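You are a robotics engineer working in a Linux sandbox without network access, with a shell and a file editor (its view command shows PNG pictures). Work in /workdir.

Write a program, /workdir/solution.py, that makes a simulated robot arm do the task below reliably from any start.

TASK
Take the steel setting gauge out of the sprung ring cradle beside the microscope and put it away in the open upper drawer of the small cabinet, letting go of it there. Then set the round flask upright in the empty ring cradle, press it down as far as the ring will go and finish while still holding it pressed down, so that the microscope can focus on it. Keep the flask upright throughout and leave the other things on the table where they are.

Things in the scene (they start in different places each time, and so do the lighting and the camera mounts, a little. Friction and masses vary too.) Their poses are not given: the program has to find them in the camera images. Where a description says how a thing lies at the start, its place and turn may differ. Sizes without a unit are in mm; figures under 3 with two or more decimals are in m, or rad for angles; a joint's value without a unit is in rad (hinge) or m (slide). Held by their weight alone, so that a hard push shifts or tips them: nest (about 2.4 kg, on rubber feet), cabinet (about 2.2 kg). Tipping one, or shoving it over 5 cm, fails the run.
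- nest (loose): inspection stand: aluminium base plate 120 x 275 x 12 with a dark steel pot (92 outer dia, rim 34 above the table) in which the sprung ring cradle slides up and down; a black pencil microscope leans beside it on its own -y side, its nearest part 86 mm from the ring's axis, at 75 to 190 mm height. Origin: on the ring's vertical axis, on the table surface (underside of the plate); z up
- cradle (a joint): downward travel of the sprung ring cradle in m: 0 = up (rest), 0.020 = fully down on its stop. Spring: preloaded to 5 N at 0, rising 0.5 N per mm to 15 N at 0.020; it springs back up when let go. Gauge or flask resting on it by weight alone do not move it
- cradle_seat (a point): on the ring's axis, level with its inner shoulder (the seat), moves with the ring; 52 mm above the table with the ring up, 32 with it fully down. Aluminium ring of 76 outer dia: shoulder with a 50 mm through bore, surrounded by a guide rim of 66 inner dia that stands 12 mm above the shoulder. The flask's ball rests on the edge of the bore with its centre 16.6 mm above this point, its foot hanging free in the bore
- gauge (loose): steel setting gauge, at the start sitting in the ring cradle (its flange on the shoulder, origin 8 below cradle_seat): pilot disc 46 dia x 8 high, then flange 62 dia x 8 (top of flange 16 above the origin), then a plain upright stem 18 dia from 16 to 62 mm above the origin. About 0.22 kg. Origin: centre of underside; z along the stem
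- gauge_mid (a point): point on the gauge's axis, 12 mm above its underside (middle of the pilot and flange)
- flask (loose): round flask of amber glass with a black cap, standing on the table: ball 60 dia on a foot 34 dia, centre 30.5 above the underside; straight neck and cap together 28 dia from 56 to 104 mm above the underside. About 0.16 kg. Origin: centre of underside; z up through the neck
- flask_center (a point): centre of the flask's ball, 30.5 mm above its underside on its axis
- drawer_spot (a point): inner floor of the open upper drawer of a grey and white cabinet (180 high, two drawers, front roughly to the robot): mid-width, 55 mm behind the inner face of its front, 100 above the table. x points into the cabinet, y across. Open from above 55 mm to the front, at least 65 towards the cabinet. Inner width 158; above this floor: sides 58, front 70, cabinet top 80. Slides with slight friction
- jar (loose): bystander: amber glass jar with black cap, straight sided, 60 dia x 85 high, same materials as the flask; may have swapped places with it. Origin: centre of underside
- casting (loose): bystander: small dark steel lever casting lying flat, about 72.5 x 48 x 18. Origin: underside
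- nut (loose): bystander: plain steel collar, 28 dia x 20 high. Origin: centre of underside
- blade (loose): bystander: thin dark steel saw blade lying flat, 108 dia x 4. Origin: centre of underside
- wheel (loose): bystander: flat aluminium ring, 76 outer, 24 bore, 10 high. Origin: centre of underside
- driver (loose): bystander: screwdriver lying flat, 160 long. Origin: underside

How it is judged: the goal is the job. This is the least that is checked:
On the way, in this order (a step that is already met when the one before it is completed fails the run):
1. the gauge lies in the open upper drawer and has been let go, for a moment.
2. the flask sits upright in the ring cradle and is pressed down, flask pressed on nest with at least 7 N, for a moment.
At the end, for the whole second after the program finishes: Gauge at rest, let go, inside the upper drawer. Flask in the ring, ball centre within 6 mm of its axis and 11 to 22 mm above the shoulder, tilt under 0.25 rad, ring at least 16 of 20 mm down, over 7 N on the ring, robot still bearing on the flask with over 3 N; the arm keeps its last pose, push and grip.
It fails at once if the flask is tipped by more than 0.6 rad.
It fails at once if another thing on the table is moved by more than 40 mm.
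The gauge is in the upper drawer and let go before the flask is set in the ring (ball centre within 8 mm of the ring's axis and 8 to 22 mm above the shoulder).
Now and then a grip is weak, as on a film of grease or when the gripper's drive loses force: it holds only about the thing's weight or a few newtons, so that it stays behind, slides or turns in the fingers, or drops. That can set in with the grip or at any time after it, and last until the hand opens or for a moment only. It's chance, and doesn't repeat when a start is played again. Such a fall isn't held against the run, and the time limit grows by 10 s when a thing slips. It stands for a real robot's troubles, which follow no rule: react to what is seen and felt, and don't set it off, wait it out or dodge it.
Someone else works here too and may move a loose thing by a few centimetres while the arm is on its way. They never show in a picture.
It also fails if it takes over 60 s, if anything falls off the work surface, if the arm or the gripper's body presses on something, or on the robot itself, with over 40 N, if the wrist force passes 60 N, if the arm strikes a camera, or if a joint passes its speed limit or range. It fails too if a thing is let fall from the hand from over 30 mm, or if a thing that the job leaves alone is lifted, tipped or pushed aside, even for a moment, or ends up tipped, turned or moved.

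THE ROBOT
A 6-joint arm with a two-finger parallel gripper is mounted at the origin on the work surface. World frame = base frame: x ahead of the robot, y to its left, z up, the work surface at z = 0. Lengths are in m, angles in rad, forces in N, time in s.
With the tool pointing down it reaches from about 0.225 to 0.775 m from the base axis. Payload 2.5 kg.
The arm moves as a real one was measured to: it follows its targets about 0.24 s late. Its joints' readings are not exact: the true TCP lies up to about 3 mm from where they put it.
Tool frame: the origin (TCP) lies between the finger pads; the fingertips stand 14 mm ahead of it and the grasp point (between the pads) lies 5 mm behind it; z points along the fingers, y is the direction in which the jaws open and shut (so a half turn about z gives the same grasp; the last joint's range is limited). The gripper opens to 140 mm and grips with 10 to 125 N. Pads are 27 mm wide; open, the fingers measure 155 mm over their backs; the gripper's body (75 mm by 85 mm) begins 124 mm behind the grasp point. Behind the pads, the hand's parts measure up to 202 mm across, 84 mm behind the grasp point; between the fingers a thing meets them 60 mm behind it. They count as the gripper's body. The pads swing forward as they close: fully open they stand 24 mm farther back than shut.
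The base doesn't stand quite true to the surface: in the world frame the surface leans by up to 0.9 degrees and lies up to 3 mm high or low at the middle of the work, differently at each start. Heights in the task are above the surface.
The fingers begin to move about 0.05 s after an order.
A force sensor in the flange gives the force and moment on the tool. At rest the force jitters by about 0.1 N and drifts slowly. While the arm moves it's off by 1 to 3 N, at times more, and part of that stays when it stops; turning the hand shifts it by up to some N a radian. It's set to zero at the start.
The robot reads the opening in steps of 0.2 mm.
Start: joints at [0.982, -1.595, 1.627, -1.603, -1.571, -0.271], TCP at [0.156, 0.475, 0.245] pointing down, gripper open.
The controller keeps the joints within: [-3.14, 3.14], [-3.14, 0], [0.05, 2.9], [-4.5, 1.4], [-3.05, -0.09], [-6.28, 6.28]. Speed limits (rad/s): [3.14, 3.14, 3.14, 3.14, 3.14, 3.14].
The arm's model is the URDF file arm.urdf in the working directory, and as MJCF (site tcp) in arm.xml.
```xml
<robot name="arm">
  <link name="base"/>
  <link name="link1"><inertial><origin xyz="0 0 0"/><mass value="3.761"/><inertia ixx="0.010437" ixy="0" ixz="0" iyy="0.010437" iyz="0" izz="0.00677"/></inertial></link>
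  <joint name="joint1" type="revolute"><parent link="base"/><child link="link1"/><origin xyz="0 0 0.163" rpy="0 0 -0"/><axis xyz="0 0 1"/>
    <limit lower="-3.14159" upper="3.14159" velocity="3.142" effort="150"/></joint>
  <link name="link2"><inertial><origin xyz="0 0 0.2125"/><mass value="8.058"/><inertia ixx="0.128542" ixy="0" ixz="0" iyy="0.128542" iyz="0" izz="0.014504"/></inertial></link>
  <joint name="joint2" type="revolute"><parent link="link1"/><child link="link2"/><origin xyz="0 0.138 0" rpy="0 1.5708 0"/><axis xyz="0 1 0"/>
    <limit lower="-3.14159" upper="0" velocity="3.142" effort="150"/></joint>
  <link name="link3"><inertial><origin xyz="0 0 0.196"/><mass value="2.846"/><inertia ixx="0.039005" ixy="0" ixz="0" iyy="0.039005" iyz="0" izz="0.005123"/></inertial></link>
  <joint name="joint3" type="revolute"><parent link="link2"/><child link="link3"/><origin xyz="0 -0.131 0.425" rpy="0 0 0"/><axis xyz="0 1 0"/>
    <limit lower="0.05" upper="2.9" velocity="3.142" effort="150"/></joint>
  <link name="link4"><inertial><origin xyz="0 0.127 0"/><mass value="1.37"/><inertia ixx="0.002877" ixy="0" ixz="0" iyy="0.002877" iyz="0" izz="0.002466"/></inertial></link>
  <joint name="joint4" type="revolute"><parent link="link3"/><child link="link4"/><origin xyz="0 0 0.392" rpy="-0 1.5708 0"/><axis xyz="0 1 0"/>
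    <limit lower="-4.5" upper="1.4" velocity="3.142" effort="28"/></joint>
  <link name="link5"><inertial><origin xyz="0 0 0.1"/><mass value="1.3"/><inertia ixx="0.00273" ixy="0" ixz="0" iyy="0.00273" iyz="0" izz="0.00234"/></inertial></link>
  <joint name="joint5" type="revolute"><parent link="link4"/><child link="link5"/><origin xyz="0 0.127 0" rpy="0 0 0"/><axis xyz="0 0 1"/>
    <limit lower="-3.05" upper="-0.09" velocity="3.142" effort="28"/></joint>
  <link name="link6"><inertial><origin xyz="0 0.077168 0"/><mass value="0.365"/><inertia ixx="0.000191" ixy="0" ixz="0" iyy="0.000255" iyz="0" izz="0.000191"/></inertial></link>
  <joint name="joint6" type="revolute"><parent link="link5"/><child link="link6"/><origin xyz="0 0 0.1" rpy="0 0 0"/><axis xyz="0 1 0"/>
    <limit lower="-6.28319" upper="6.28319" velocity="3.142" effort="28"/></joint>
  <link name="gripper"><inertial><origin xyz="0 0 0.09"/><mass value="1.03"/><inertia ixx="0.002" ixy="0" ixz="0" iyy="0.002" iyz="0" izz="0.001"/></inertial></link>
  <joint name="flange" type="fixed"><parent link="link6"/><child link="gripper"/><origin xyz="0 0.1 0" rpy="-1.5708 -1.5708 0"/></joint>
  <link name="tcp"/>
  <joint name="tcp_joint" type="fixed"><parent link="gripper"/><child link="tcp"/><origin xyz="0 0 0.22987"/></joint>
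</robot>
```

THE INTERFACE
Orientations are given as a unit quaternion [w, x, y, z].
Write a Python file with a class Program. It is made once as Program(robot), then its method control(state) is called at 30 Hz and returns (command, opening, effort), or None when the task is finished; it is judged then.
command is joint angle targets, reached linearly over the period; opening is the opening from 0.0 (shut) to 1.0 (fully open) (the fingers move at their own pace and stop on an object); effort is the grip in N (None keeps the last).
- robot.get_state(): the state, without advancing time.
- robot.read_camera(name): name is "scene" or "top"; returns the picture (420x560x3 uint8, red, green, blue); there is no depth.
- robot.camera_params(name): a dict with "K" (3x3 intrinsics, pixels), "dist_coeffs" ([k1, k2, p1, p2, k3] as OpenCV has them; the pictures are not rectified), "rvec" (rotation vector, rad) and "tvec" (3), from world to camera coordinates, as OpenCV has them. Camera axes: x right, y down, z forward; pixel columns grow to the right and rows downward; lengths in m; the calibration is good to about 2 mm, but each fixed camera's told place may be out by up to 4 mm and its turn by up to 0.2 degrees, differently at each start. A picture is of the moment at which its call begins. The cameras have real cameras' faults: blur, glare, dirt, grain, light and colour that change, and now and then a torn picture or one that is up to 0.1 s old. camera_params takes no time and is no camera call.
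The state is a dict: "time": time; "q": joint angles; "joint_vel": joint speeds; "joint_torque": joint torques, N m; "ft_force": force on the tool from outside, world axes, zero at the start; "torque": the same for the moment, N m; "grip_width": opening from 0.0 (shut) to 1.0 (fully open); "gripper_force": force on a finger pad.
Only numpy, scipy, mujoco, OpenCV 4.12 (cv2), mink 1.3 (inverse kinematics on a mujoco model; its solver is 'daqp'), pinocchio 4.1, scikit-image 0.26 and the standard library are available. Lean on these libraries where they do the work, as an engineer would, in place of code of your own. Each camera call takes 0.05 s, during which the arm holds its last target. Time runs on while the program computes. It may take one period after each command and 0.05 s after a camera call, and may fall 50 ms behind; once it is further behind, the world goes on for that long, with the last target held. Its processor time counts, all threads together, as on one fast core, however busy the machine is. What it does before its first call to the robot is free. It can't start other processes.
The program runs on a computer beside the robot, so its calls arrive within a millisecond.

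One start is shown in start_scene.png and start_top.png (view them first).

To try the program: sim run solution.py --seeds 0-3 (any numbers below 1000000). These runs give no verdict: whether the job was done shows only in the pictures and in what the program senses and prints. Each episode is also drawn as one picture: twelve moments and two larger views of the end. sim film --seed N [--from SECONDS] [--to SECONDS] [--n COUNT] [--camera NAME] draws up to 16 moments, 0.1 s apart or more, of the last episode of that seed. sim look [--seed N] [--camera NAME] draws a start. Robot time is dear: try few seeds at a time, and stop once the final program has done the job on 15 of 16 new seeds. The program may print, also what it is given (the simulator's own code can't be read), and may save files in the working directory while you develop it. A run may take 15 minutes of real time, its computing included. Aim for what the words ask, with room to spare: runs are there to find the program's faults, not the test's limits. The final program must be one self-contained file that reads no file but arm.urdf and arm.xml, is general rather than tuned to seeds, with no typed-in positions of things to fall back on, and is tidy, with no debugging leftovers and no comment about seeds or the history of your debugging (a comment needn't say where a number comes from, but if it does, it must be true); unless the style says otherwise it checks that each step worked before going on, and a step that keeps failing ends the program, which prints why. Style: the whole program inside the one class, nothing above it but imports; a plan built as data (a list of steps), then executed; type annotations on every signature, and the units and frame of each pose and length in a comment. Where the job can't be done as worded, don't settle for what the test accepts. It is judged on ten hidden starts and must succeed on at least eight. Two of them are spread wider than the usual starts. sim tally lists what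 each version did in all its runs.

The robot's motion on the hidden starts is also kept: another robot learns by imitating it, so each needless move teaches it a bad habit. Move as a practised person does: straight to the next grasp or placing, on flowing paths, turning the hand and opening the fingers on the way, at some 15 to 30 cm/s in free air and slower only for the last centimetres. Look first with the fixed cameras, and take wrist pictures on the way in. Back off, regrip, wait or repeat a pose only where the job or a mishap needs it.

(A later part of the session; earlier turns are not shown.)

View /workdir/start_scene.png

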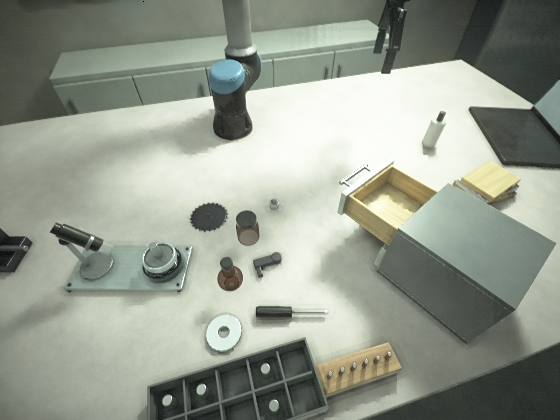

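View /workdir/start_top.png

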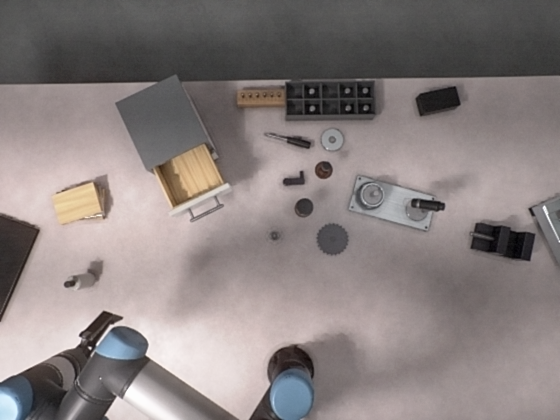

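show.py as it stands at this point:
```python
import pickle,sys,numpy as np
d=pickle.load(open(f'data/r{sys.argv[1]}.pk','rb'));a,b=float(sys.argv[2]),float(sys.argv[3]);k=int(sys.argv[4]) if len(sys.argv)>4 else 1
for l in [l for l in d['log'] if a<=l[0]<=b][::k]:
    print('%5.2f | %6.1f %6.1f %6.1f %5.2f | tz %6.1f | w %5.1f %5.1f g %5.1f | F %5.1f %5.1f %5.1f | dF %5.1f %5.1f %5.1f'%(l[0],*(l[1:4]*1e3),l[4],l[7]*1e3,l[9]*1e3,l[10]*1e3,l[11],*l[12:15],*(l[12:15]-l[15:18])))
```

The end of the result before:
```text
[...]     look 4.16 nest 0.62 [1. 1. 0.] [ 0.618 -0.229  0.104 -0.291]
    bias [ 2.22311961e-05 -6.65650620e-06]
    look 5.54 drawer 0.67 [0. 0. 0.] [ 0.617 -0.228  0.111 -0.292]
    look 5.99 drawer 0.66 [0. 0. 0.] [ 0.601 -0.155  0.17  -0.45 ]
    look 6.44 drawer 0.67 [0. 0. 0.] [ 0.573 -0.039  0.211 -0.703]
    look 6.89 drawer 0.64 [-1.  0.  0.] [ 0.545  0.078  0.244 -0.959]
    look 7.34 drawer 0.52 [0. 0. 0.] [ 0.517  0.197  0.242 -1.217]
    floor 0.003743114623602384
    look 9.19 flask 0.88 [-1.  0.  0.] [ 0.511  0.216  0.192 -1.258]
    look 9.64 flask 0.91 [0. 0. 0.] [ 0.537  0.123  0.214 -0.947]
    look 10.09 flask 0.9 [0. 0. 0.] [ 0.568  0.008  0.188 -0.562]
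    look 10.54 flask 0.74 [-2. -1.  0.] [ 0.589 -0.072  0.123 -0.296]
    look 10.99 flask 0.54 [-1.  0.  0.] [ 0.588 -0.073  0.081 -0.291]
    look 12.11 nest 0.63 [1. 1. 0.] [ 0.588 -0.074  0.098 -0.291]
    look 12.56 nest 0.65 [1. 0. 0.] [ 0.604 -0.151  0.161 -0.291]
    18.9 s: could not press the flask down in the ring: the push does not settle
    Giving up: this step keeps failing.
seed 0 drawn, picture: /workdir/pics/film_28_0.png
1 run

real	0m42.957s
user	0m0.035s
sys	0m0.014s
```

```bash
cd /workdir; python show.py 0 4.2 5.7; echo; python show.py 0 7.6 9.0;echo; python show.py 0 11 12;echo; python show.py 0 12.8 16
```

View /workdir/pics/film_28_0.png

```text
 4.22 |  617.5 -228.8   98.0 -0.29 | tz   86.2 | w  55.1  55.0 g   0.0 | F   0.2  -0.5  -0.1 | dF   0.2  -0.5  -0.1
 4.26 |  617.4 -228.8   95.5 -0.29 | tz   87.2 | w  55.1  55.0 g   0.0 | F   0.3  -0.5  -0.2 | dF   0.3  -0.5  -0.2
 4.29 |  617.4 -228.7   93.3 -0.29 | tz   88.1 | w  55.1  55.0 g   0.0 | F  -0.6   0.3  -0.7 | dF  -0.6   0.3  -0.7
 4.33 |  617.3 -228.6   91.6 -0.29 | tz   88.7 | w  55.1  55.0 g   0.0 | F  -1.0   0.3  -1.0 | dF  -1.0   0.3  -1.0
 4.36 |  617.3 -228.6   90.4 -0.29 | tz   89.0 | w  55.1  50.0 g   0.0 | F  -0.6   0.1  -1.2 | dF  -0.3   0.2  -0.6
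 4.39 |  617.3 -228.6   89.6 -0.29 | tz   89.0 | w  55.1  45.0 g   0.0 | F  -0.8   0.2  -0.8 | dF  -0.5   0.3  -0.2
 4.42 |  617.2 -228.6   89.1 -0.29 | tz   89.0 | w  52.6  40.0 g   0.0 | F  -0.7   0.3  -0.7 | dF  -0.4   0.4  -0.1
 4.46 |  617.2 -228.6   88.9 -0.29 | tz   89.0 | w  48.0  35.0 g   0.0 | F  -0.3   0.2  -0.4 | dF  -0.0   0.3   0.2
 4.49 |  617.2 -228.6   88.8 -0.29 | tz   89.0 | w  43.0  30.0 g   0.0 | F  -0.5   0.3  -0.5 | dF  -0.2   0.4   0.1
 4.53 |  617.2 -228.6   88.8 -0.29 | tz   89.0 | w  37.9  28.3 g   0.0 | F  -0.4   0.4  -0.1 | dF  -0.1   0.5   0.5
 4.56 |  617.2 -228.6   88.8 -0.29 | tz   89.0 | w  32.9  26.7 g   0.0 | F  -0.2   0.3  -0.2 | dF   0.1   0.4   0.4
 4.59 |  617.3 -228.6   88.8 -0.29 | tz   89.0 | w  29.2  25.0 g   0.0 | F  -0.2   0.2  -0.2 | dF   0.1   0.3   0.4
 4.62 |  617.3 -228.6   88.9 -0.29 | tz   89.0 | w  27.3  23.3 g   0.0 | F  -0.6  -0.0  -0.1 | dF  -0.3   0.1   0.5
 4.66 |  617.2 -228.6   88.9 -0.29 | tz   89.0 | w  25.7  21.7 g   0.0 | F  -0.5   0.1   0.0 | dF  -0.2   0.2   0.6
 4.69 |  617.2 -228.6   88.9 -0.29 | tz   89.0 | w  24.0  20.0 g   0.0 | F  -0.6   0.1  -0.1 | dF  -0.3   0.2   0.5
 4.72 |  617.2 -228.6   88.9 -0.29 | tz   89.0 | w  22.3  18.3 g   0.0 | F  -0.3   0.2  -0.2 | dF   0.0   0.3   0.4
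 4.76 |  617.2 -228.6   88.9 -0.29 | tz   89.0 | w  20.6  16.7 g   0.0 | F  -0.5   0.1  -0.3 | dF  -0.2   0.2   0.3
 4.79 |  617.2 -228.5   88.9 -0.29 | tz   89.0 | w  19.0  15.0 g   0.0 | F  -0.5  -0.0  -0.1 | dF  -0.2   0.1   0.5
 4.83 |  617.2 -228.5   89.0 -0.29 | tz   89.0 | w  17.5  13.3 g   8.5 | F  -1.0   0.4   1.7 | dF  -0.7   0.5   2.3
 4.86 |  617.2 -228.6   89.0 -0.29 | tz   89.0 | w  17.1  11.7 g  15.3 | F  -1.0   0.3   0.6 | dF  -0.7   0.4   1.2
 4.89 |  617.2 -228.6   89.0 -0.29 | tz   89.0 | w  17.1  10.0 g  15.3 | F  -0.6   0.3   0.4 | dF  -0.3   0.4   1.0
 4.92 |  617.2 -228.6   89.0 -0.29 | tz   89.0 | w  17.1   0.0 g  15.3 | F  -0.8   0.1   0.5 | dF  -0.5   0.2   1.1
 4.96 |  617.2 -228.6   89.1 -0.29 | tz   89.0 | w  14.9   0.0 g  58.8 | F  -1.3   0.6   2.3 | dF  -1.0   0.7   2.9
 4.99 |  617.2 -228.6   89.1 -0.29 | tz   89.0 | w  14.9   0.0 g  58.8 | F  -1.0   0.2   2.4 | dF  -0.7   0.3   3.0
 5.03 |  617.3 -228.6   89.2 -0.29 | tz   89.1 | w  14.9   0.0 g  58.8 | F  -1.4   0.5   2.1 | dF  -1.1   0.6   2.7
 5.06 |  617.3 -228.6   89.2 -0.29 | tz   89.6 | w  14.9   0.0 g  58.8 | F  -1.2   0.5   2.0 | dF  -0.9   0.6   2.6
 5.09 |  617.2 -228.6   89.2 -0.29 | tz   90.7 | w  14.9   0.0 g  58.8 | F  -1.1   0.5   2.2 | dF  -0.8   0.6   2.8
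 5.12 |  617.3 -228.6   89.2 -0.29 | tz   92.6 | w  14.9   0.0 g  58.8 | F  -1.5   0.3   2.1 | dF  -1.2   0.4   2.7
 5.16 |  617.2 -228.6   89.2 -0.29 | tz   95.4 | w  14.9   0.0 g  58.8 | F  -1.4   0.1   1.5 | dF  -1.1   0.2   2.1
 5.19 |  617.2 -228.5   89.3 -0.29 | tz   99.0 | w  14.9   0.0 g  58.6 | F  -0.6  -0.4  -0.9 | dF  -0.3  -0.3  -0.4
 5.22 |  617.1 -228.5   89.5 -0.29 | tz  103.1 | w  14.9   0.0 g  58.5 | F  -0.4  -0.1  -2.6 | dF  -0.1   0.0  -2.0
 5.26 |  617.0 -228.4   90.0 -0.29 | tz  107.5 | w  14.9   0.0 g  58.5 | F  -0.4  -0.3  -2.7 | dF  -0.1  -0.2  -2.1
 5.29 |  617.0 -228.4   91.0 -0.29 | tz  111.7 | w  14.9   0.0 g  58.5 | F  -0.3  -0.1  -3.0 | dF   0.0   0.0  -2.4
 5.33 |  617.0 -228.4   92.4 -0.29 | tz  115.7 | w  14.9   0.0 g  58.5 | F  -0.4   0.4  -4.0 | dF  -0.1   0.5  -3.4
 5.36 |  617.0 -228.4   94.4 -0.29 | tz  119.5 | w  14.9   0.0 g  58.5 | F  -0.5   0.4  -2.6 | dF  -0.2   0.5  -2.0
 5.39 |  617.0 -228.4   96.8 -0.29 | tz  123.2 | w  14.9   0.0 g  58.5 | F  -0.5   0.6  -3.3 | dF  -0.2   0.7  -2.7
 5.42 |  617.0 -228.4   99.6 -0.29 | tz  127.3 | w  14.9   0.0 g  58.5 | F  -0.6  -0.0  -3.1 | dF  -0.3   0.1  -2.5
 5.46 |  617.1 -228.5  102.7 -0.29 | tz  134.2 | w  14.9   0.0 g  58.5 | F  -0.9  -0.1  -2.6 | dF  -0.6   0.0  -2.0
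 5.54 |  617.1 -228.2  111.1 -0.29 | tz  144.7 | w  14.9   0.0 g  58.5 | F  -0.2  -0.4  -2.3 | dF   0.1  -0.3  -1.7
 5.58 |  617.0 -227.6  114.9 -0.29 | tz  150.0 | w  14.9   0.0 g  58.5 | F  -0.5   0.1  -2.1 | dF  -0.2   0.2  -1.5
 5.61 |  616.8 -226.8  118.6 -0.30 | tz  155.3 | w  14.9   0.0 g  58.5 | F   0.1  -0.4  -2.1 | dF   0.4  -0.3  -1.5
 5.64 |  616.4 -225.2  122.3 -0.30 | tz  160.3 | w  14.9   0.0 g  58.5 | F  -0.6  -1.8  -3.3 | dF  -0.3  -1.7  -2.7
 5.67 |  615.7 -222.3  126.5 -0.31 | tz  165.0 | w  14.9   0.0 g  58.5 | F   0.7  -1.8  -2.4 | dF   1.0  -1.7  -1.8

 7.61 |  511.1  218.4  196.2 -1.26 | tz  163.0 | w  14.9   0.0 g  58.5 | F   5.4  -4.0  -3.5 | dF   5.7  -3.9  -2.9
 7.64 |  510.9  218.3  190.3 -1.26 | tz  160.7 | w  14.9   0.0 g  58.5 | F   5.6  -4.4  -3.3 | dF   5.9  -4.3  -2.7
 7.67 |  510.8  218.2  185.3 -1.26 | tz  158.4 | w  14.9   0.0 g  58.5 | F   4.8  -4.1  -3.1 | dF   5.1  -4.0  -2.5
 7.71 |  510.7  218.1  180.8 -1.26 | tz  156.7 | w  14.9   0.0 g  58.5 | F   5.4  -3.7  -2.9 | dF   5.8  -3.6  -2.3
 7.74 |  510.7  218.0  176.9 -1.26 | tz  155.7 | w  14.9   0.0 g  58.5 | F   5.5  -3.8  -2.3 | dF   5.8  -3.7  -1.7
 7.78 |  510.6  217.9  173.4 -1.26 | tz  155.2 | w  14.9   0.0 g  58.5 | F   5.6  -3.8  -2.4 | dF   5.9  -3.7  -1.8
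 7.81 |  510.6  217.8  170.2 -1.26 | tz  155.2 | w  14.9   0.0 g  58.5 | F   6.1  -4.2  -2.6 | dF   6.4  -4.1  -2.1
 7.84 |  510.5  217.8  167.4 -1.26 | tz  155.3 | w  14.9   0.0 g  58.5 | F   6.0  -4.2  -2.0 | dF   6.3  -4.1  -1.4
 7.88 |  510.4  217.7  164.9 -1.26 | tz  155.4 | w  14.9   0.0 g  58.5 | F   5.9  -3.7  -2.2 | dF   6.2  -3.6  -1.6
 7.91 |  510.4  217.7  162.8 -1.26 | tz  155.3 | w  14.9   0.0 g  58.5 | F   5.8  -3.6  -2.1 | dF  -0.0   0.2   0.1
 7.94 |  510.3  217.6  161.1 -1.26 | tz  154.8 | w  14.9   0.0 g  58.5 | F   5.5  -4.1  -2.3 | dF  -0.4  -0.3   0.0
 7.97 |  510.3  217.6  159.7 -1.26 | tz  154.2 | w  14.9   0.0 g  58.5 | F   5.2  -4.6  -2.4 | dF  -0.6  -0.7  -0.1
 8.01 |  510.3  217.6  158.7 -1.26 | tz  153.6 | w  14.9   0.0 g  58.5 | F   5.4  -4.5  -2.0 | dF  -0.4  -0.6   0.3
 8.04 |  510.3  217.5  157.9 -1.26 | tz  152.9 | w  14.9   0.0 g  58.5 | F   5.7  -3.9  -2.1 | dF  -0.2  -0.1   0.2
 8.07 |  510.3  217.5  157.1 -1.26 | tz  152.2 | w  14.9   0.0 g  58.5 | F   6.0  -3.7  -2.0 | dF   0.2   0.2   0.2
 8.11 |  510.3  217.5  156.4 -1.26 | tz  151.6 | w  14.9   0.0 g  58.5 | F   6.0  -4.1  -1.8 | dF   0.2  -0.3   0.4
 8.14 |  510.3  217.5  155.8 -1.26 | tz  150.9 | w  14.9   0.0 g  58.5 | F   5.5  -4.2  -1.6 | dF  -0.3  -0.3   0.7
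 8.18 |  510.3  217.5  155.1 -1.26 | tz  150.2 | w  14.9   0.0 g  58.5 | F   5.6  -4.0  -1.8 | dF  -0.2  -0.1   0.5
 8.21 |  510.3  217.5  154.5 -1.26 | tz  149.6 | w  14.9   0.0 g  58.5 | F   5.3  -4.2  -1.4 | dF  -0.5  -0.3   0.9
 8.24 |  510.3  217.5  153.9 -1.26 | tz  148.9 | w  14.9   0.0 g  58.5 | F   5.4  -4.4  -1.4 | dF  -0.4  -0.5   0.9
 8.28 |  510.3  217.5  153.2 -1.26 | tz  148.2 | w  14.9   0.0 g  58.5 | F   5.7  -4.3  -1.8 | dF  -0.1  -0.4   0.5
 8.31 |  510.3  217.5  152.6 -1.26 | tz  147.6 | w  14.9   0.0 g  58.5 | F   5.3  -4.5  -1.5 | dF  -0.6  -0.6   0.8
 8.34 |  510.3  217.5  151.9 -1.26 | tz  146.9 | w  14.9   0.0 g  58.5 | F   5.3  -4.6  -1.0 | dF  -0.5  -0.7   1.3
 8.38 |  510.3  217.5  151.3 -1.26 | tz  146.2 | w  14.9   0.0 g  58.5 | F   5.5  -4.7  -2.1 | dF  -0.3  -0.9   0.2
 8.41 |  510.3  217.5  150.6 -1.26 | tz  145.6 | w  14.9   0.0 g  58.5 | F   5.3  -4.4  -1.6 | dF  -0.5  -0.6   0.7
 8.44 |  510.3  217.5  150.0 -1.26 | tz  144.9 | w  14.9   0.0 g  58.5 | F   5.1  -4.4  -1.7 | dF  -0.7  -0.5   0.6
 8.47 |  510.3  217.5  149.3 -1.26 | tz  144.2 | w  14.9   0.0 g  58.5 | F   5.6  -4.5  -1.6 | dF  -0.2  -0.6   0.7
 8.51 |  510.4  217.5  148.7 -1.26 | tz  148.7 | w  14.9  50.0 g  59.4 | F   5.9  -4.4   7.2 | dF   0.1  -0.5   9.5
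 8.54 |  510.6  217.5  148.5 -1.26 | tz  148.7 | w  14.9  50.0 g  59.8 | F   4.8  -4.9  11.1 | dF  -1.0  -1.0  13.3
 8.57 |  510.8  217.6  148.1 -1.26 | tz  148.7 | w  17.3  50.0 g  14.5 | F   5.2  -4.5   5.9 | dF  -0.6  -0.6   8.2
 8.61 |  510.6  217.5  147.6 -1.26 | tz  148.7 | w  24.7  50.0 g   0.0 | F   5.7  -4.8  -0.9 | dF  -0.2  -0.9   1.4
 8.64 |  510.4  217.5  147.3 -1.26 | tz  148.7 | w  33.1  50.0 g   0.0 | F   5.3  -4.7  -0.4 | dF  -0.5  -0.8   1.9
 8.68 |  510.3  217.5  147.4 -1.26 | tz  158.8 | w  41.5  58.0 g   0.0 | F   5.5  -4.6  -0.2 | dF  -0.3  -0.7   2.0
 8.71 |  510.3  217.5  147.6 -1.26 | tz  162.9 | w  48.5  58.0 g   0.0 | F   5.7  -4.7   0.2 | dF  -0.1  -0.8   2.5
 8.74 |  510.4  217.5  147.8 -1.26 | tz  167.2 | w  52.3  58.0 g   0.0 | F   5.8  -4.4  -0.4 | dF  -0.0  -0.6   1.8
 8.78 |  510.2  217.5  148.6 -1.26 | tz  171.5 | w  57.3  58.0 g   0.0 | F   6.6  -4.5  -1.3 | dF   0.8  -0.6   1.0
 8.81 |  510.2  217.5  150.2 -1.26 | tz  175.5 | w  57.8  58.0 g   0.0 | F   5.8  -4.3  -1.3 | dF  -0.1  -0.4   1.0
 8.84 |  510.3  217.5  152.5 -1.26 | tz  179.2 | w  58.0  58.0 g   0.0 | F   5.4  -4.2  -1.1 | dF  -0.4  -0.3   1.2
 8.88 |  510.3  217.5  155.2 -1.26 | tz  182.6 | w  58.0  58.0 g   0.0 | F   5.4  -4.4  -1.6 | dF  -0.4  -0.5   0.6
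 8.91 |  510.4  217.5  158.3 -1.26 | tz  186.1 | w  58.0  58.0 g   0.0 | F   5.6  -5.0  -0.4 | dF  -0.2  -1.1   1.9
 8.94 |  510.5  217.5  161.7 -1.26 | tz  190.3 | w  58.0  58.0 g   0.0 | F   4.8  -4.9  -0.7 | dF  -1.0  -1.0   1.6
 8.97 |  510.5  217.5  165.1 -1.26 | tz  195.6 | w  58.0  58.0 g   0.0 | F   5.8  -5.4   0.2 | dF  -0.0  -1.5   2.5

11.03 |  588.5  -73.0   79.4 -0.29 | tz   78.0 | w  58.0  53.0 g   0.0 | F  -0.2  -0.1  -0.2 | dF   0.1   0.1   0.2
11.06 |  588.4  -73.0   78.5 -0.29 | tz   78.0 | w  58.0  48.0 g   0.0 | F  -0.1  -0.1  -0.3 | dF   0.2   0.1   0.1
11.09 |  588.4  -73.0   78.0 -0.29 | tz   78.0 | w  55.6  43.0 g   0.0 | F  -0.4   0.0  -0.5 | dF  -0.2   0.2  -0.1
11.12 |  588.4  -73.0   77.8 -0.29 | tz   78.0 | w  51.0  38.0 g   0.0 | F  -0.6  -0.1  -0.4 | dF  -0.3   0.0  -0.1
11.16 |  588.4  -73.0   77.7 -0.29 | tz   78.0 | w  45.9  36.3 g   0.0 | F  -0.9   0.0  -0.3 | dF  -0.6   0.2   0.1
11.19 |  588.4  -73.0   77.7 -0.29 | tz   78.0 | w  40.9  34.7 g   0.0 | F  -0.7   0.1  -0.2 | dF  -0.4   0.3   0.1
11.22 |  588.4  -73.0   77.7 -0.29 | tz   78.0 | w  37.2  33.0 g   0.0 | F  -0.5  -0.0  -0.1 | dF  -0.2   0.1   0.2
11.26 |  588.4  -73.0   77.8 -0.29 | tz   78.0 | w  35.3  31.3 g   0.0 | F  -0.8  -0.3  -0.2 | dF  -0.5  -0.1   0.2
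11.29 |  588.4  -73.0   77.8 -0.29 | tz   78.0 | w  33.7  29.7 g   0.0 | F  -0.9  -0.1  -0.4 | dF  -0.6   0.1  -0.0
11.32 |  588.4  -73.0   77.8 -0.29 | tz   78.0 | w  32.0  28.0 g   0.0 | F  -0.9   0.0  -0.3 | dF  -0.7   0.2   0.1
11.36 |  588.4  -73.0   77.9 -0.29 | tz   78.0 | w  30.3  26.3 g   0.0 | F  -0.9   0.1  -0.3 | dF  -0.6   0.2   0.1
11.39 |  588.4  -73.0   77.9 -0.29 | tz   78.0 | w  28.6  24.7 g   0.0 | F  -0.7  -0.1  -0.0 | dF  -0.4   0.1   0.3
11.43 |  588.4  -73.0   77.9 -0.29 | tz   78.0 | w  27.3  23.0 g  14.9 | F  -1.1  -0.1   2.9 | dF  -0.8   0.0   3.3
11.46 |  588.5  -73.0   78.0 -0.29 | tz   78.0 | w  27.3  21.3 g  14.7 | F  -0.2  -0.1   0.2 | dF   0.1   0.1   0.5
11.49 |  588.5  -73.0   78.0 -0.29 | tz   78.0 | w  27.3  19.7 g  14.7 | F  -0.6  -0.0   0.2 | dF  -0.4   0.2   0.6
11.53 |  588.5  -73.0   78.0 -0.29 | tz   78.0 | w  27.3   0.0 g  14.7 | F  -0.5  -0.1  -0.0 | dF  -0.2   0.1   0.3
11.56 |  588.6  -73.1   78.2 -0.29 | tz   78.0 | w  25.7   0.0 g  59.1 | F  -0.0   0.1   2.3 | dF   0.3   0.2   2.6
11.59 |  588.6  -73.1   78.2 -0.29 | tz   78.0 | w  25.7   0.0 g  59.0 | F   0.0   0.1   2.2 | dF   0.3   0.3   2.6
11.62 |  588.6  -73.0   78.2 -0.29 | tz   78.1 | w  25.7   0.0 g  59.4 | F  -0.5   0.1   2.3 | dF  -0.2   0.3   2.7
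11.66 |  588.6  -73.0   78.2 -0.29 | tz   78.6 | w  25.7   0.0 g  59.4 | F  -0.4   0.1   1.9 | dF  -0.1   0.2   2.3
11.69 |  588.6  -73.0   78.2 -0.29 | tz   79.7 | w  25.7   0.0 g  59.4 | F  -0.6   0.2   1.8 | dF  -0.3   0.3   2.2
11.72 |  588.6  -73.0   78.2 -0.29 | tz   81.6 | w  25.7   0.0 g  59.3 | F  -0.4   0.1   1.5 | dF  -0.1   0.2   1.8
11.76 |  588.5  -73.0   78.2 -0.29 | tz   84.4 | w  25.7   0.0 g  59.2 | F  -0.1   0.1   0.2 | dF   0.2   0.2   0.6
11.79 |  588.4  -73.0   78.3 -0.29 | tz   88.0 | w  25.7   0.0 g  59.0 | F  -0.2   0.2  -2.5 | dF   0.1   0.4  -2.1
11.82 |  588.3  -72.9   78.5 -0.29 | tz   92.1 | w  25.7   0.0 g  59.0 | F  -0.4   0.2  -2.3 | dF  -0.1   0.4  -1.9
11.86 |  588.2  -72.9   79.0 -0.29 | tz   96.5 | w  26.0   0.0 g  48.7 | F  -0.5   0.2  -2.4 | dF  -0.2   0.4  -2.1
11.89 |  588.2  -72.9   80.0 -0.29 | tz  101.2 | w  26.0   0.0 g  46.4 | F   0.3  -0.4  -3.1 | dF   0.6  -0.2  -2.7
11.93 |  588.2  -72.9   81.5 -0.29 | tz  106.5 | w  26.0   0.0 g  45.8 | F   0.1  -0.1  -2.5 | dF   0.4   0.1  -2.1
11.96 |  588.2  -72.9   83.5 -0.29 | tz  112.4 | w  26.0   0.0 g  45.6 | F   0.4   0.1  -3.2 | dF   0.7   0.3  -2.8
11.99 |  588.2  -72.9   85.9 -0.29 | tz  119.0 | w  26.0   0.0 g  45.6 | F  -0.2   0.2  -3.0 | dF   0.1   0.4  -2.6

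12.82 |  615.9 -216.4  159.2 -0.29 | tz  137.3 | w  26.0   0.0 g  45.5 | F  -0.0  -1.6  -1.2 | dF   0.3  -1.4  -0.8
12.86 |  616.6 -221.1  157.3 -0.29 | tz  134.3 | w  26.0   0.0 g  45.5 | F  -0.5  -1.7  -1.4 | dF  -0.2  -1.5  -1.0
12.89 |  617.1 -224.5  155.0 -0.29 | tz  132.2 | w  26.0   0.0 g  45.5 | F  -0.5  -1.6  -1.4 | dF  -0.2  -1.4  -1.0
12.93 |  617.4 -226.7  152.3 -0.29 | tz  130.9 | w  26.0   0.0 g  45.5 | F   0.1  -1.5  -1.6 | dF   0.3  -1.3  -1.2
12.96 |  617.4 -228.0  149.3 -0.29 | tz  130.2 | w  26.0   0.0 g  45.5 | F   0.1  -0.9  -1.0 | dF   0.4  -0.8  -0.6
12.99 |  617.5 -228.7  146.4 -0.29 | tz  129.8 | w  26.0   0.0 g  45.5 | F  -0.3  -0.9  -1.7 | dF  -0.0  -0.7  -1.3
13.03 |  617.5 -229.0  143.5 -0.29 | tz  129.5 | w  26.0   0.0 g  45.5 | F  -0.2  -0.9  -2.0 | dF   0.1  -0.7  -1.6
13.06 |  617.4 -229.0  140.9 -0.29 | tz  129.2 | w  26.0   0.0 g  45.5 | F  -0.0   0.2  -1.8 | dF   0.3   0.4  -1.5
13.09 |  617.4 -229.0  138.6 -0.29 | tz  128.6 | w  26.0   0.0 g  45.5 | F  -0.2   0.5  -2.2 | dF   0.1   0.7  -1.8
13.12 |  617.3 -228.9  136.7 -0.29 | tz  127.8 | w  26.0   0.0 g  45.5 | F  -0.6   0.1  -1.6 | dF  -0.4   0.4   0.2
13.16 |  617.3 -228.9  135.1 -0.29 | tz  126.9 | w  26.0   0.0 g  45.5 | F  -0.1   0.2  -1.8 | dF   0.1   0.5  -0.1
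13.19 |  617.3 -228.8  133.7 -0.29 | tz  125.8 | w  26.0   0.0 g  45.5 | F  -0.2   0.4  -1.7 | dF  -0.0   0.7   0.0
13.22 |  617.3 -228.7  132.5 -0.29 | tz  124.8 | w  26.0   0.0 g  45.5 | F  -0.5  -0.2  -1.8 | dF  -0.3   0.0  -0.1
13.26 |  617.3 -228.7  131.5 -0.29 | tz  123.8 | w  26.0   0.0 g  45.5 | F  -0.5   0.1  -1.9 | dF  -0.3   0.4  -0.2
13.29 |  617.3 -228.6  130.5 -0.29 | tz  122.9 | w  26.0   0.0 g  45.5 | F  -0.5  -0.1  -2.0 | dF  -0.3   0.2  -0.3
13.32 |  617.2 -228.6  129.5 -0.29 | tz  121.8 | w  26.0   0.0 g  45.5 | F  -0.7  -0.3  -1.7 | dF  -0.5  -0.0   0.0
13.36 |  617.2 -228.6  128.5 -0.29 | tz  120.9 | w  26.0   0.0 g  45.5 | F  -0.5   0.2  -1.6 | dF  -0.3   0.5   0.1
13.39 |  617.2 -228.6  127.5 -0.29 | tz  119.8 | w  26.0   0.0 g  45.5 | F  -0.2   0.2  -1.5 | dF  -0.0   0.5   0.2
13.43 |  617.2 -228.6  126.5 -0.29 | tz  118.8 | w  26.0   0.0 g  45.5 | F  -0.6   0.8  -1.4 | dF  -0.4   1.1   0.4
13.46 |  617.2 -228.6  125.5 -0.29 | tz  117.8 | w  26.0   0.0 g  45.5 | F  -0.9   0.7  -1.4 | dF  -0.7   0.9   0.3
13.49 |  617.2 -228.5  124.5 -0.29 | tz  116.9 | w  26.0   0.0 g  45.5 | F  -1.2   0.6  -1.7 | dF  -1.0   0.9   0.0
13.53 |  617.2 -228.5  123.5 -0.29 | tz  115.9 | w  26.0   0.0 g  45.5 | F  -0.7   0.7  -1.5 | dF  -0.5   0.9   0.3
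13.56 |  617.2 -228.5  122.5 -0.29 | tz  114.8 | w  26.0   0.0 g  45.5 | F  -0.6   0.2  -1.7 | dF  -0.4   0.5   0.0
13.59 |  617.2 -228.5  121.6 -0.29 | tz  113.9 | w  26.0   0.0 g  45.5 | F  -0.1   0.1  -1.9 | dF   0.1   0.4  -0.2
13.62 |  617.2 -228.5  120.6 -0.29 | tz  112.9 | w  26.0   0.0 g  45.5 | F  -0.5  -0.2  -2.1 | dF  -0.3   0.1  -0.4
13.66 |  617.2 -228.5  119.6 -0.29 | tz  111.8 | w  26.0   0.0 g  45.5 | F  -0.3  -0.3  -1.8 | dF  -0.1   0.0  -0.1
13.69 |  617.2 -228.5  118.6 -0.29 | tz  110.8 | w  26.0   0.0 g  45.5 | F  -0.1   0.5  -1.4 | dF   0.1   0.8   0.3
13.72 |  617.2 -228.5  117.6 -0.29 | tz  109.8 | w  26.0   0.0 g  45.6 | F  -0.8  -0.1  -1.3 | dF  -0.6   0.2   0.4
13.76 |  617.2 -228.6  116.6 -0.29 | tz  108.8 | w  26.0   0.0 g  45.5 | F  -0.2  -0.2  -1.4 | dF   0.0   0.1   0.4
13.79 |  617.2 -228.6  115.6 -0.29 | tz  107.9 | w  26.0   0.0 g  45.2 | F  -0.8  -0.5  -0.9 | dF  -0.6  -0.2   0.8
13.82 |  617.2 -228.6  114.7 -0.29 | tz  113.8 | w  26.0   0.0 g  45.6 | F  -1.6   0.4   2.8 | dF  -1.4   0.7   4.6
13.86 |  617.2 -228.6  113.8 -0.29 | tz  113.0 | w  26.0   0.0 g  45.6 | F  -2.2   0.8   3.8 | dF  -2.0   1.1   5.5
13.89 |  617.2 -228.6  113.0 -0.29 | tz  112.2 | w  26.0   0.0 g  45.6 | F  -1.8   1.2   3.4 | dF  -1.6   1.5   5.1
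13.93 |  617.2 -228.6  112.4 -0.29 | tz  111.3 | w  26.0   0.0 g  45.6 | F  -1.6   0.4   3.6 | dF  -1.4   0.7   5.4
13.96 |  617.2 -228.6  112.3 -0.29 | tz  110.5 | w  26.0   0.0 g  45.6 | F  -2.4   0.8   4.3 | dF  -2.2   1.1   6.0
13.99 |  617.2 -228.6  112.3 -0.29 | tz  109.7 | w  26.0   0.0 g  45.6 | F  -2.2   0.8   4.4 | dF  -2.0   1.1   6.1
14.03 |  617.2 -228.6  112.3 -0.29 | tz  108.8 | w  26.0   0.0 g  45.5 | F  -2.3   1.0   4.2 | dF  -2.1   1.3   6.0
14.06 |  617.2 -228.6  112.2 -0.29 | tz  108.0 | w  26.0   0.0 g  45.5 | F  -2.4   1.3   4.5 | dF  -2.2   1.6   6.2
14.09 |  617.2 -228.6  111.9 -0.29 | tz  107.2 | w  26.0   0.0 g  45.5 | F  -2.4   1.0   4.5 | dF  -2.2   1.3   6.2
14.12 |  617.2 -228.6  111.6 -0.29 | tz  106.3 | w  26.0   0.0 g  45.5 | F  -2.1   1.1   4.6 | dF  -1.9   1.4   6.3
14.16 |  617.2 -228.6  111.2 -0.29 | tz  105.5 | w  26.0   0.0 g  45.5 | F  -1.7   1.0   4.9 | dF  -1.5   1.3   6.6
14.19 |  617.1 -228.6  110.7 -0.29 | tz  104.7 | w  26.0   0.0 g  45.5 | F  -1.6   0.5   5.2 | dF  -1.4   0.8   6.9
14.22 |  617.1 -228.6  110.1 -0.29 | tz  103.8 | w  26.0   0.0 g  45.6 | F  -1.5   1.1   5.4 | dF  -1.3   1.4   7.1
14.26 |  617.1 -228.6  109.5 -0.29 | tz  103.0 | w  26.0   0.0 g  45.5 | F  -1.5   0.6   5.4 | dF  -1.3   0.9   7.1
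14.29 |  617.1 -228.6  108.8 -0.29 | tz  102.2 | w  26.0   0.0 g  45.5 | F  -1.1   0.9   5.5 | dF  -0.9   1.2   7.2
14.32 |  617.0 -228.6  108.1 -0.29 | tz  101.3 | w  26.2   0.0 g  45.5 | F  -0.9   0.6   5.3 | dF  -0.7   0.9   7.0
14.36 |  617.0 -228.6  107.4 -0.29 | tz  100.5 | w  26.2   0.0 g  45.5 | F  -0.9   0.3   5.3 | dF  -0.7   0.6   7.0
14.39 |  617.0 -228.6  106.6 -0.29 | tz   99.7 | w  26.2   0.0 g  45.5 | F  -0.7   0.1   5.4 | dF  -0.5   0.4   7.2
14.43 |  617.0 -228.6  105.8 -0.29 | tz   98.8 | w  26.2   0.0 g  45.5 | F  -0.7   0.1   5.2 | dF  -0.5   0.4   7.0
14.46 |  616.9 -228.6  105.1 -0.29 | tz   98.0 | w  26.2   0.0 g  45.5 | F  -0.4  -0.1   5.2 | dF  -0.2   0.2   6.9
14.49 |  616.9 -228.6  104.3 -0.29 | tz   97.2 | w  26.4   0.0 g  45.5 | F  -0.3   0.3   5.5 | dF  -0.1   0.6   7.2
14.53 |  616.9 -228.6  103.5 -0.29 | tz   96.3 | w  25.9   0.0 g  61.1 | F  -0.6   0.4   6.4 | dF  -0.4   0.7   8.1
14.56 |  616.9 -228.6  102.7 -0.29 | tz   95.5 | w  25.9   0.0 g  60.7 | F  -0.7   0.0   5.9 | dF  -0.5   0.3   7.6
14.59 |  616.9 -228.6  101.9 -0.29 | tz   94.7 | w  25.9   0.0 g  60.7 | F  -0.6   0.6   5.9 | dF  -0.4   0.9   7.6
14.62 |  616.9 -228.6  101.1 -0.29 | tz   93.8 | w  25.9   0.0 g  60.8 | F  -0.8   0.1   6.4 | dF  -0.6   0.4   8.1
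14.66 |  616.9 -228.6  100.3 -0.29 | tz   93.0 | w  25.9   0.0 g  60.9 | F  -1.1   0.6   6.7 | dF  -0.9   0.9   8.4
14.69 |  616.9 -228.6   99.5 -0.29 | tz   92.2 | w  25.9   0.0 g  60.9 | F  -1.0   0.9   7.2 | dF  -0.8   1.2   8.9
14.72 |  616.9 -228.6   98.7 -0.29 | tz   91.3 | w  25.9   0.0 g  61.0 | F  -1.3   0.6   7.8 | dF  -1.1   0.9   9.5
14.76 |  616.9 -228.6   97.9 -0.29 | tz   90.5 | w  25.9   0.0 g  61.1 | F  -1.2   0.9   8.1 | dF  -1.0   1.2   9.8
14.79 |  616.9 -228.5   97.1 -0.29 | tz   89.7 | w  25.9   0.0 g  61.1 | F  -1.3   0.9   8.7 | dF  -1.1   1.2  10.4
14.82 |  616.9 -228.5   96.3 -0.29 | tz   88.8 | w  25.9   0.0 g  61.1 | F  -1.7   1.2   9.2 | dF  -1.5   1.5  11.0
14.86 |  616.9 -228.5   95.5 -0.29 | tz   88.0 | w  25.9   0.0 g  61.2 | F  -1.9   0.9   9.3 | dF  -1.7   1.2  11.1
14.89 |  617.0 -228.5   94.7 -0.29 | tz   87.2 | w  25.9   0.0 g  61.2 | F  -1.8   1.0  10.0 | dF  -1.6   1.3  11.7
14.93 |  617.0 -228.5   93.9 -0.29 | tz   86.3 | w  25.9   0.0 g  61.2 | F  -1.6   1.0   9.9 | dF  -1.4   1.3  11.6
14.96 |  617.0 -228.5   93.1 -0.29 | tz   85.5 | w  25.9   0.0 g  61.3 | F  -2.2   1.6  10.8 | dF  -1.9   1.9  12.5
14.99 |  617.0 -228.5   92.3 -0.29 | tz   84.8 | w  25.9   0.0 g  61.3 | F  -2.1   1.6  11.1 | dF  -1.9   1.9  12.8
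15.03 |  617.0 -228.5   91.5 -0.29 | tz   84.0 | w  25.9   0.0 g  61.3 | F  -2.3   1.4  11.3 | dF  -2.1   1.7  13.0
15.06 |  616.9 -228.5   90.7 -0.29 | tz   83.3 | w  25.9   0.0 g  61.4 | F  -2.4   1.8  12.1 | dF  -2.2   2.1  13.8
15.09 |  616.9 -228.5   89.9 -0.29 | tz   82.7 | w  25.9   0.0 g  61.4 | F  -2.6   1.8  12.6 | dF  -2.4   2.1  14.3
15.12 |  616.9 -228.5   89.1 -0.29 | tz   82.1 | w  25.9   0.0 g  61.4 | F  -2.7   1.7  12.8 | dF  -2.5   2.0  14.5
15.16 |  616.9 -228.4   88.4 -0.29 | tz   81.8 | w  25.9   0.0 g  62.0 | F  -3.3   2.0  17.2 | dF  -3.1   2.3  18.9
15.19 |  617.0 -228.5   88.0 -0.29 | tz   82.3 | w  25.9   0.0 g  62.8 | F  -5.5   3.7  26.6 | dF  -5.3   4.0  28.3
15.22 |  617.1 -228.5   87.7 -0.29 | tz   83.2 | w  25.9   0.0 g  63.3 | F  -7.7   4.6  32.8 | dF  -7.5   4.9  34.5
15.26 |  617.1 -228.5   87.5 -0.29 | tz   84.0 | w  25.9   0.0 g  63.8 | F  -9.4   5.3  37.6 | dF  -9.2   5.6  39.3
15.29 |  617.1 -228.5   87.4 -0.29 | tz   84.8 | w  25.9   0.0 g  64.1 | F -10.1   6.1  40.7 | dF  -9.9   6.4  42.4
15.32 |  617.1 -228.5   87.3 -0.29 | tz   85.7 | w  25.9   0.0 g  64.1 | F  -9.9   5.7  41.4 | dF  -9.7   6.0  43.1
15.36 |  617.0 -228.4   87.4 -0.29 | tz   86.5 | w  25.9   0.0 g  64.1 | F  -8.4   4.7  39.6 | dF  -8.1   5.0  41.4
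15.39 |  616.9 -228.3   87.4 -0.29 | tz   87.3 | w  25.9   0.0 g  63.7 | F  -6.3   3.5  36.3 | dF  -6.1   3.8  38.0
15.43 |  616.7 -228.2   87.5 -0.29 | tz   88.2 | w  25.9   0.0 g  63.3 | F  -2.9   1.9  31.4 | dF  -2.7   2.2  33.1
15.46 |  616.5 -228.1   87.7 -0.29 | tz   88.6 | w  25.9   0.0 g  62.7 | F   0.5   0.3  25.4 | dF   0.7   0.6  27.1
15.49 |  616.2 -228.0   87.8 -0.29 | tz   88.5 | w  25.9   0.0 g  62.1 | F   3.4  -1.7  19.2 | dF   3.6  -1.4  20.9
15.53 |  616.0 -227.8   88.0 -0.29 | tz   88.0 | w  25.9   0.0 g  61.5 | F   6.5  -3.4  13.7 | dF   6.7  -3.1  15.4
15.56 |  615.7 -227.7   88.3 -0.29 | tz   87.3 | w  25.9   0.0 g  61.3 | F   8.9  -5.0  12.1 | dF   9.1  -4.7  13.8
15.59 |  615.6 -227.6   88.7 -0.29 | tz   86.6 | w  25.9   0.0 g  61.3 | F  10.0  -5.2  12.2 | dF  10.2  -5.0  14.0
15.62 |  615.6 -227.6   89.1 -0.29 | tz   85.9 | w  25.9   0.0 g  61.3 | F  11.1  -4.9  12.1 | dF  11.3  -4.6  13.8
15.66 |  615.6 -227.6   89.4 -0.29 | tz   85.2 | w  25.9   0.0 g  61.3 | F  11.2  -5.2  11.5 | dF  11.4  -4.9  13.2
15.69 |  615.6 -227.5   89.5 -0.29 | tz   84.5 | w  25.9   0.0 g  61.2 | F  10.3  -5.0  11.7 | dF  10.5  -4.7  13.5
15.72 |  615.7 -227.6   89.4 -0.29 | tz   83.8 | w  25.9   0.0 g  61.3 | F   9.9  -4.7  12.0 | dF  10.1  -4.4  13.7
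15.76 |  615.8 -227.6   89.2 -0.29 | tz   83.1 | w  25.9   0.0 g  61.4 | F   8.9  -4.1  12.1 | dF   9.1  -3.8  13.8
15.79 |  616.0 -227.7   88.8 -0.29 | tz   82.4 | w  25.9   0.0 g  61.4 | F   7.0  -3.4  12.0 | dF   7.2  -3.1  13.7
15.82 |  616.2 -227.7   88.3 -0.29 | tz   81.8 | w  25.9   0.0 g  61.5 | F   4.6  -3.0  12.4 | dF   4.8  -2.7  14.1
15.86 |  616.5 -227.9   87.9 -0.29 | tz   82.0 | w  25.9   0.0 g  62.6 | F  -0.3  -0.9  23.6 | dF  -0.1  -0.6  25.3
15.89 |  616.7 -228.0   87.7 -0.29 | tz   82.8 | w  25.9   0.0 g  63.2 | F  -4.3   1.1  30.1 | dF  -4.1   1.4  31.8
15.93 |  617.0 -228.1   87.5 -0.29 | tz   83.7 | w  25.9   0.0 g  63.7 | F  -8.5   3.3  36.3 | dF  -8.3   3.6  38.0
15.96 |  617.3 -228.2   87.3 -0.29 | tz   84.5 | w  25.9   0.0 g  64.2 | F -12.1   4.9  41.9 | dF -11.9   5.2  43.6
15.99 |  617.5 -228.3   87.3 -0.29 | tz   85.3 | w  25.9   0.0 g  64.4 | F -14.7   5.9  45.0 | dF -14.5   6.2  46.7
```

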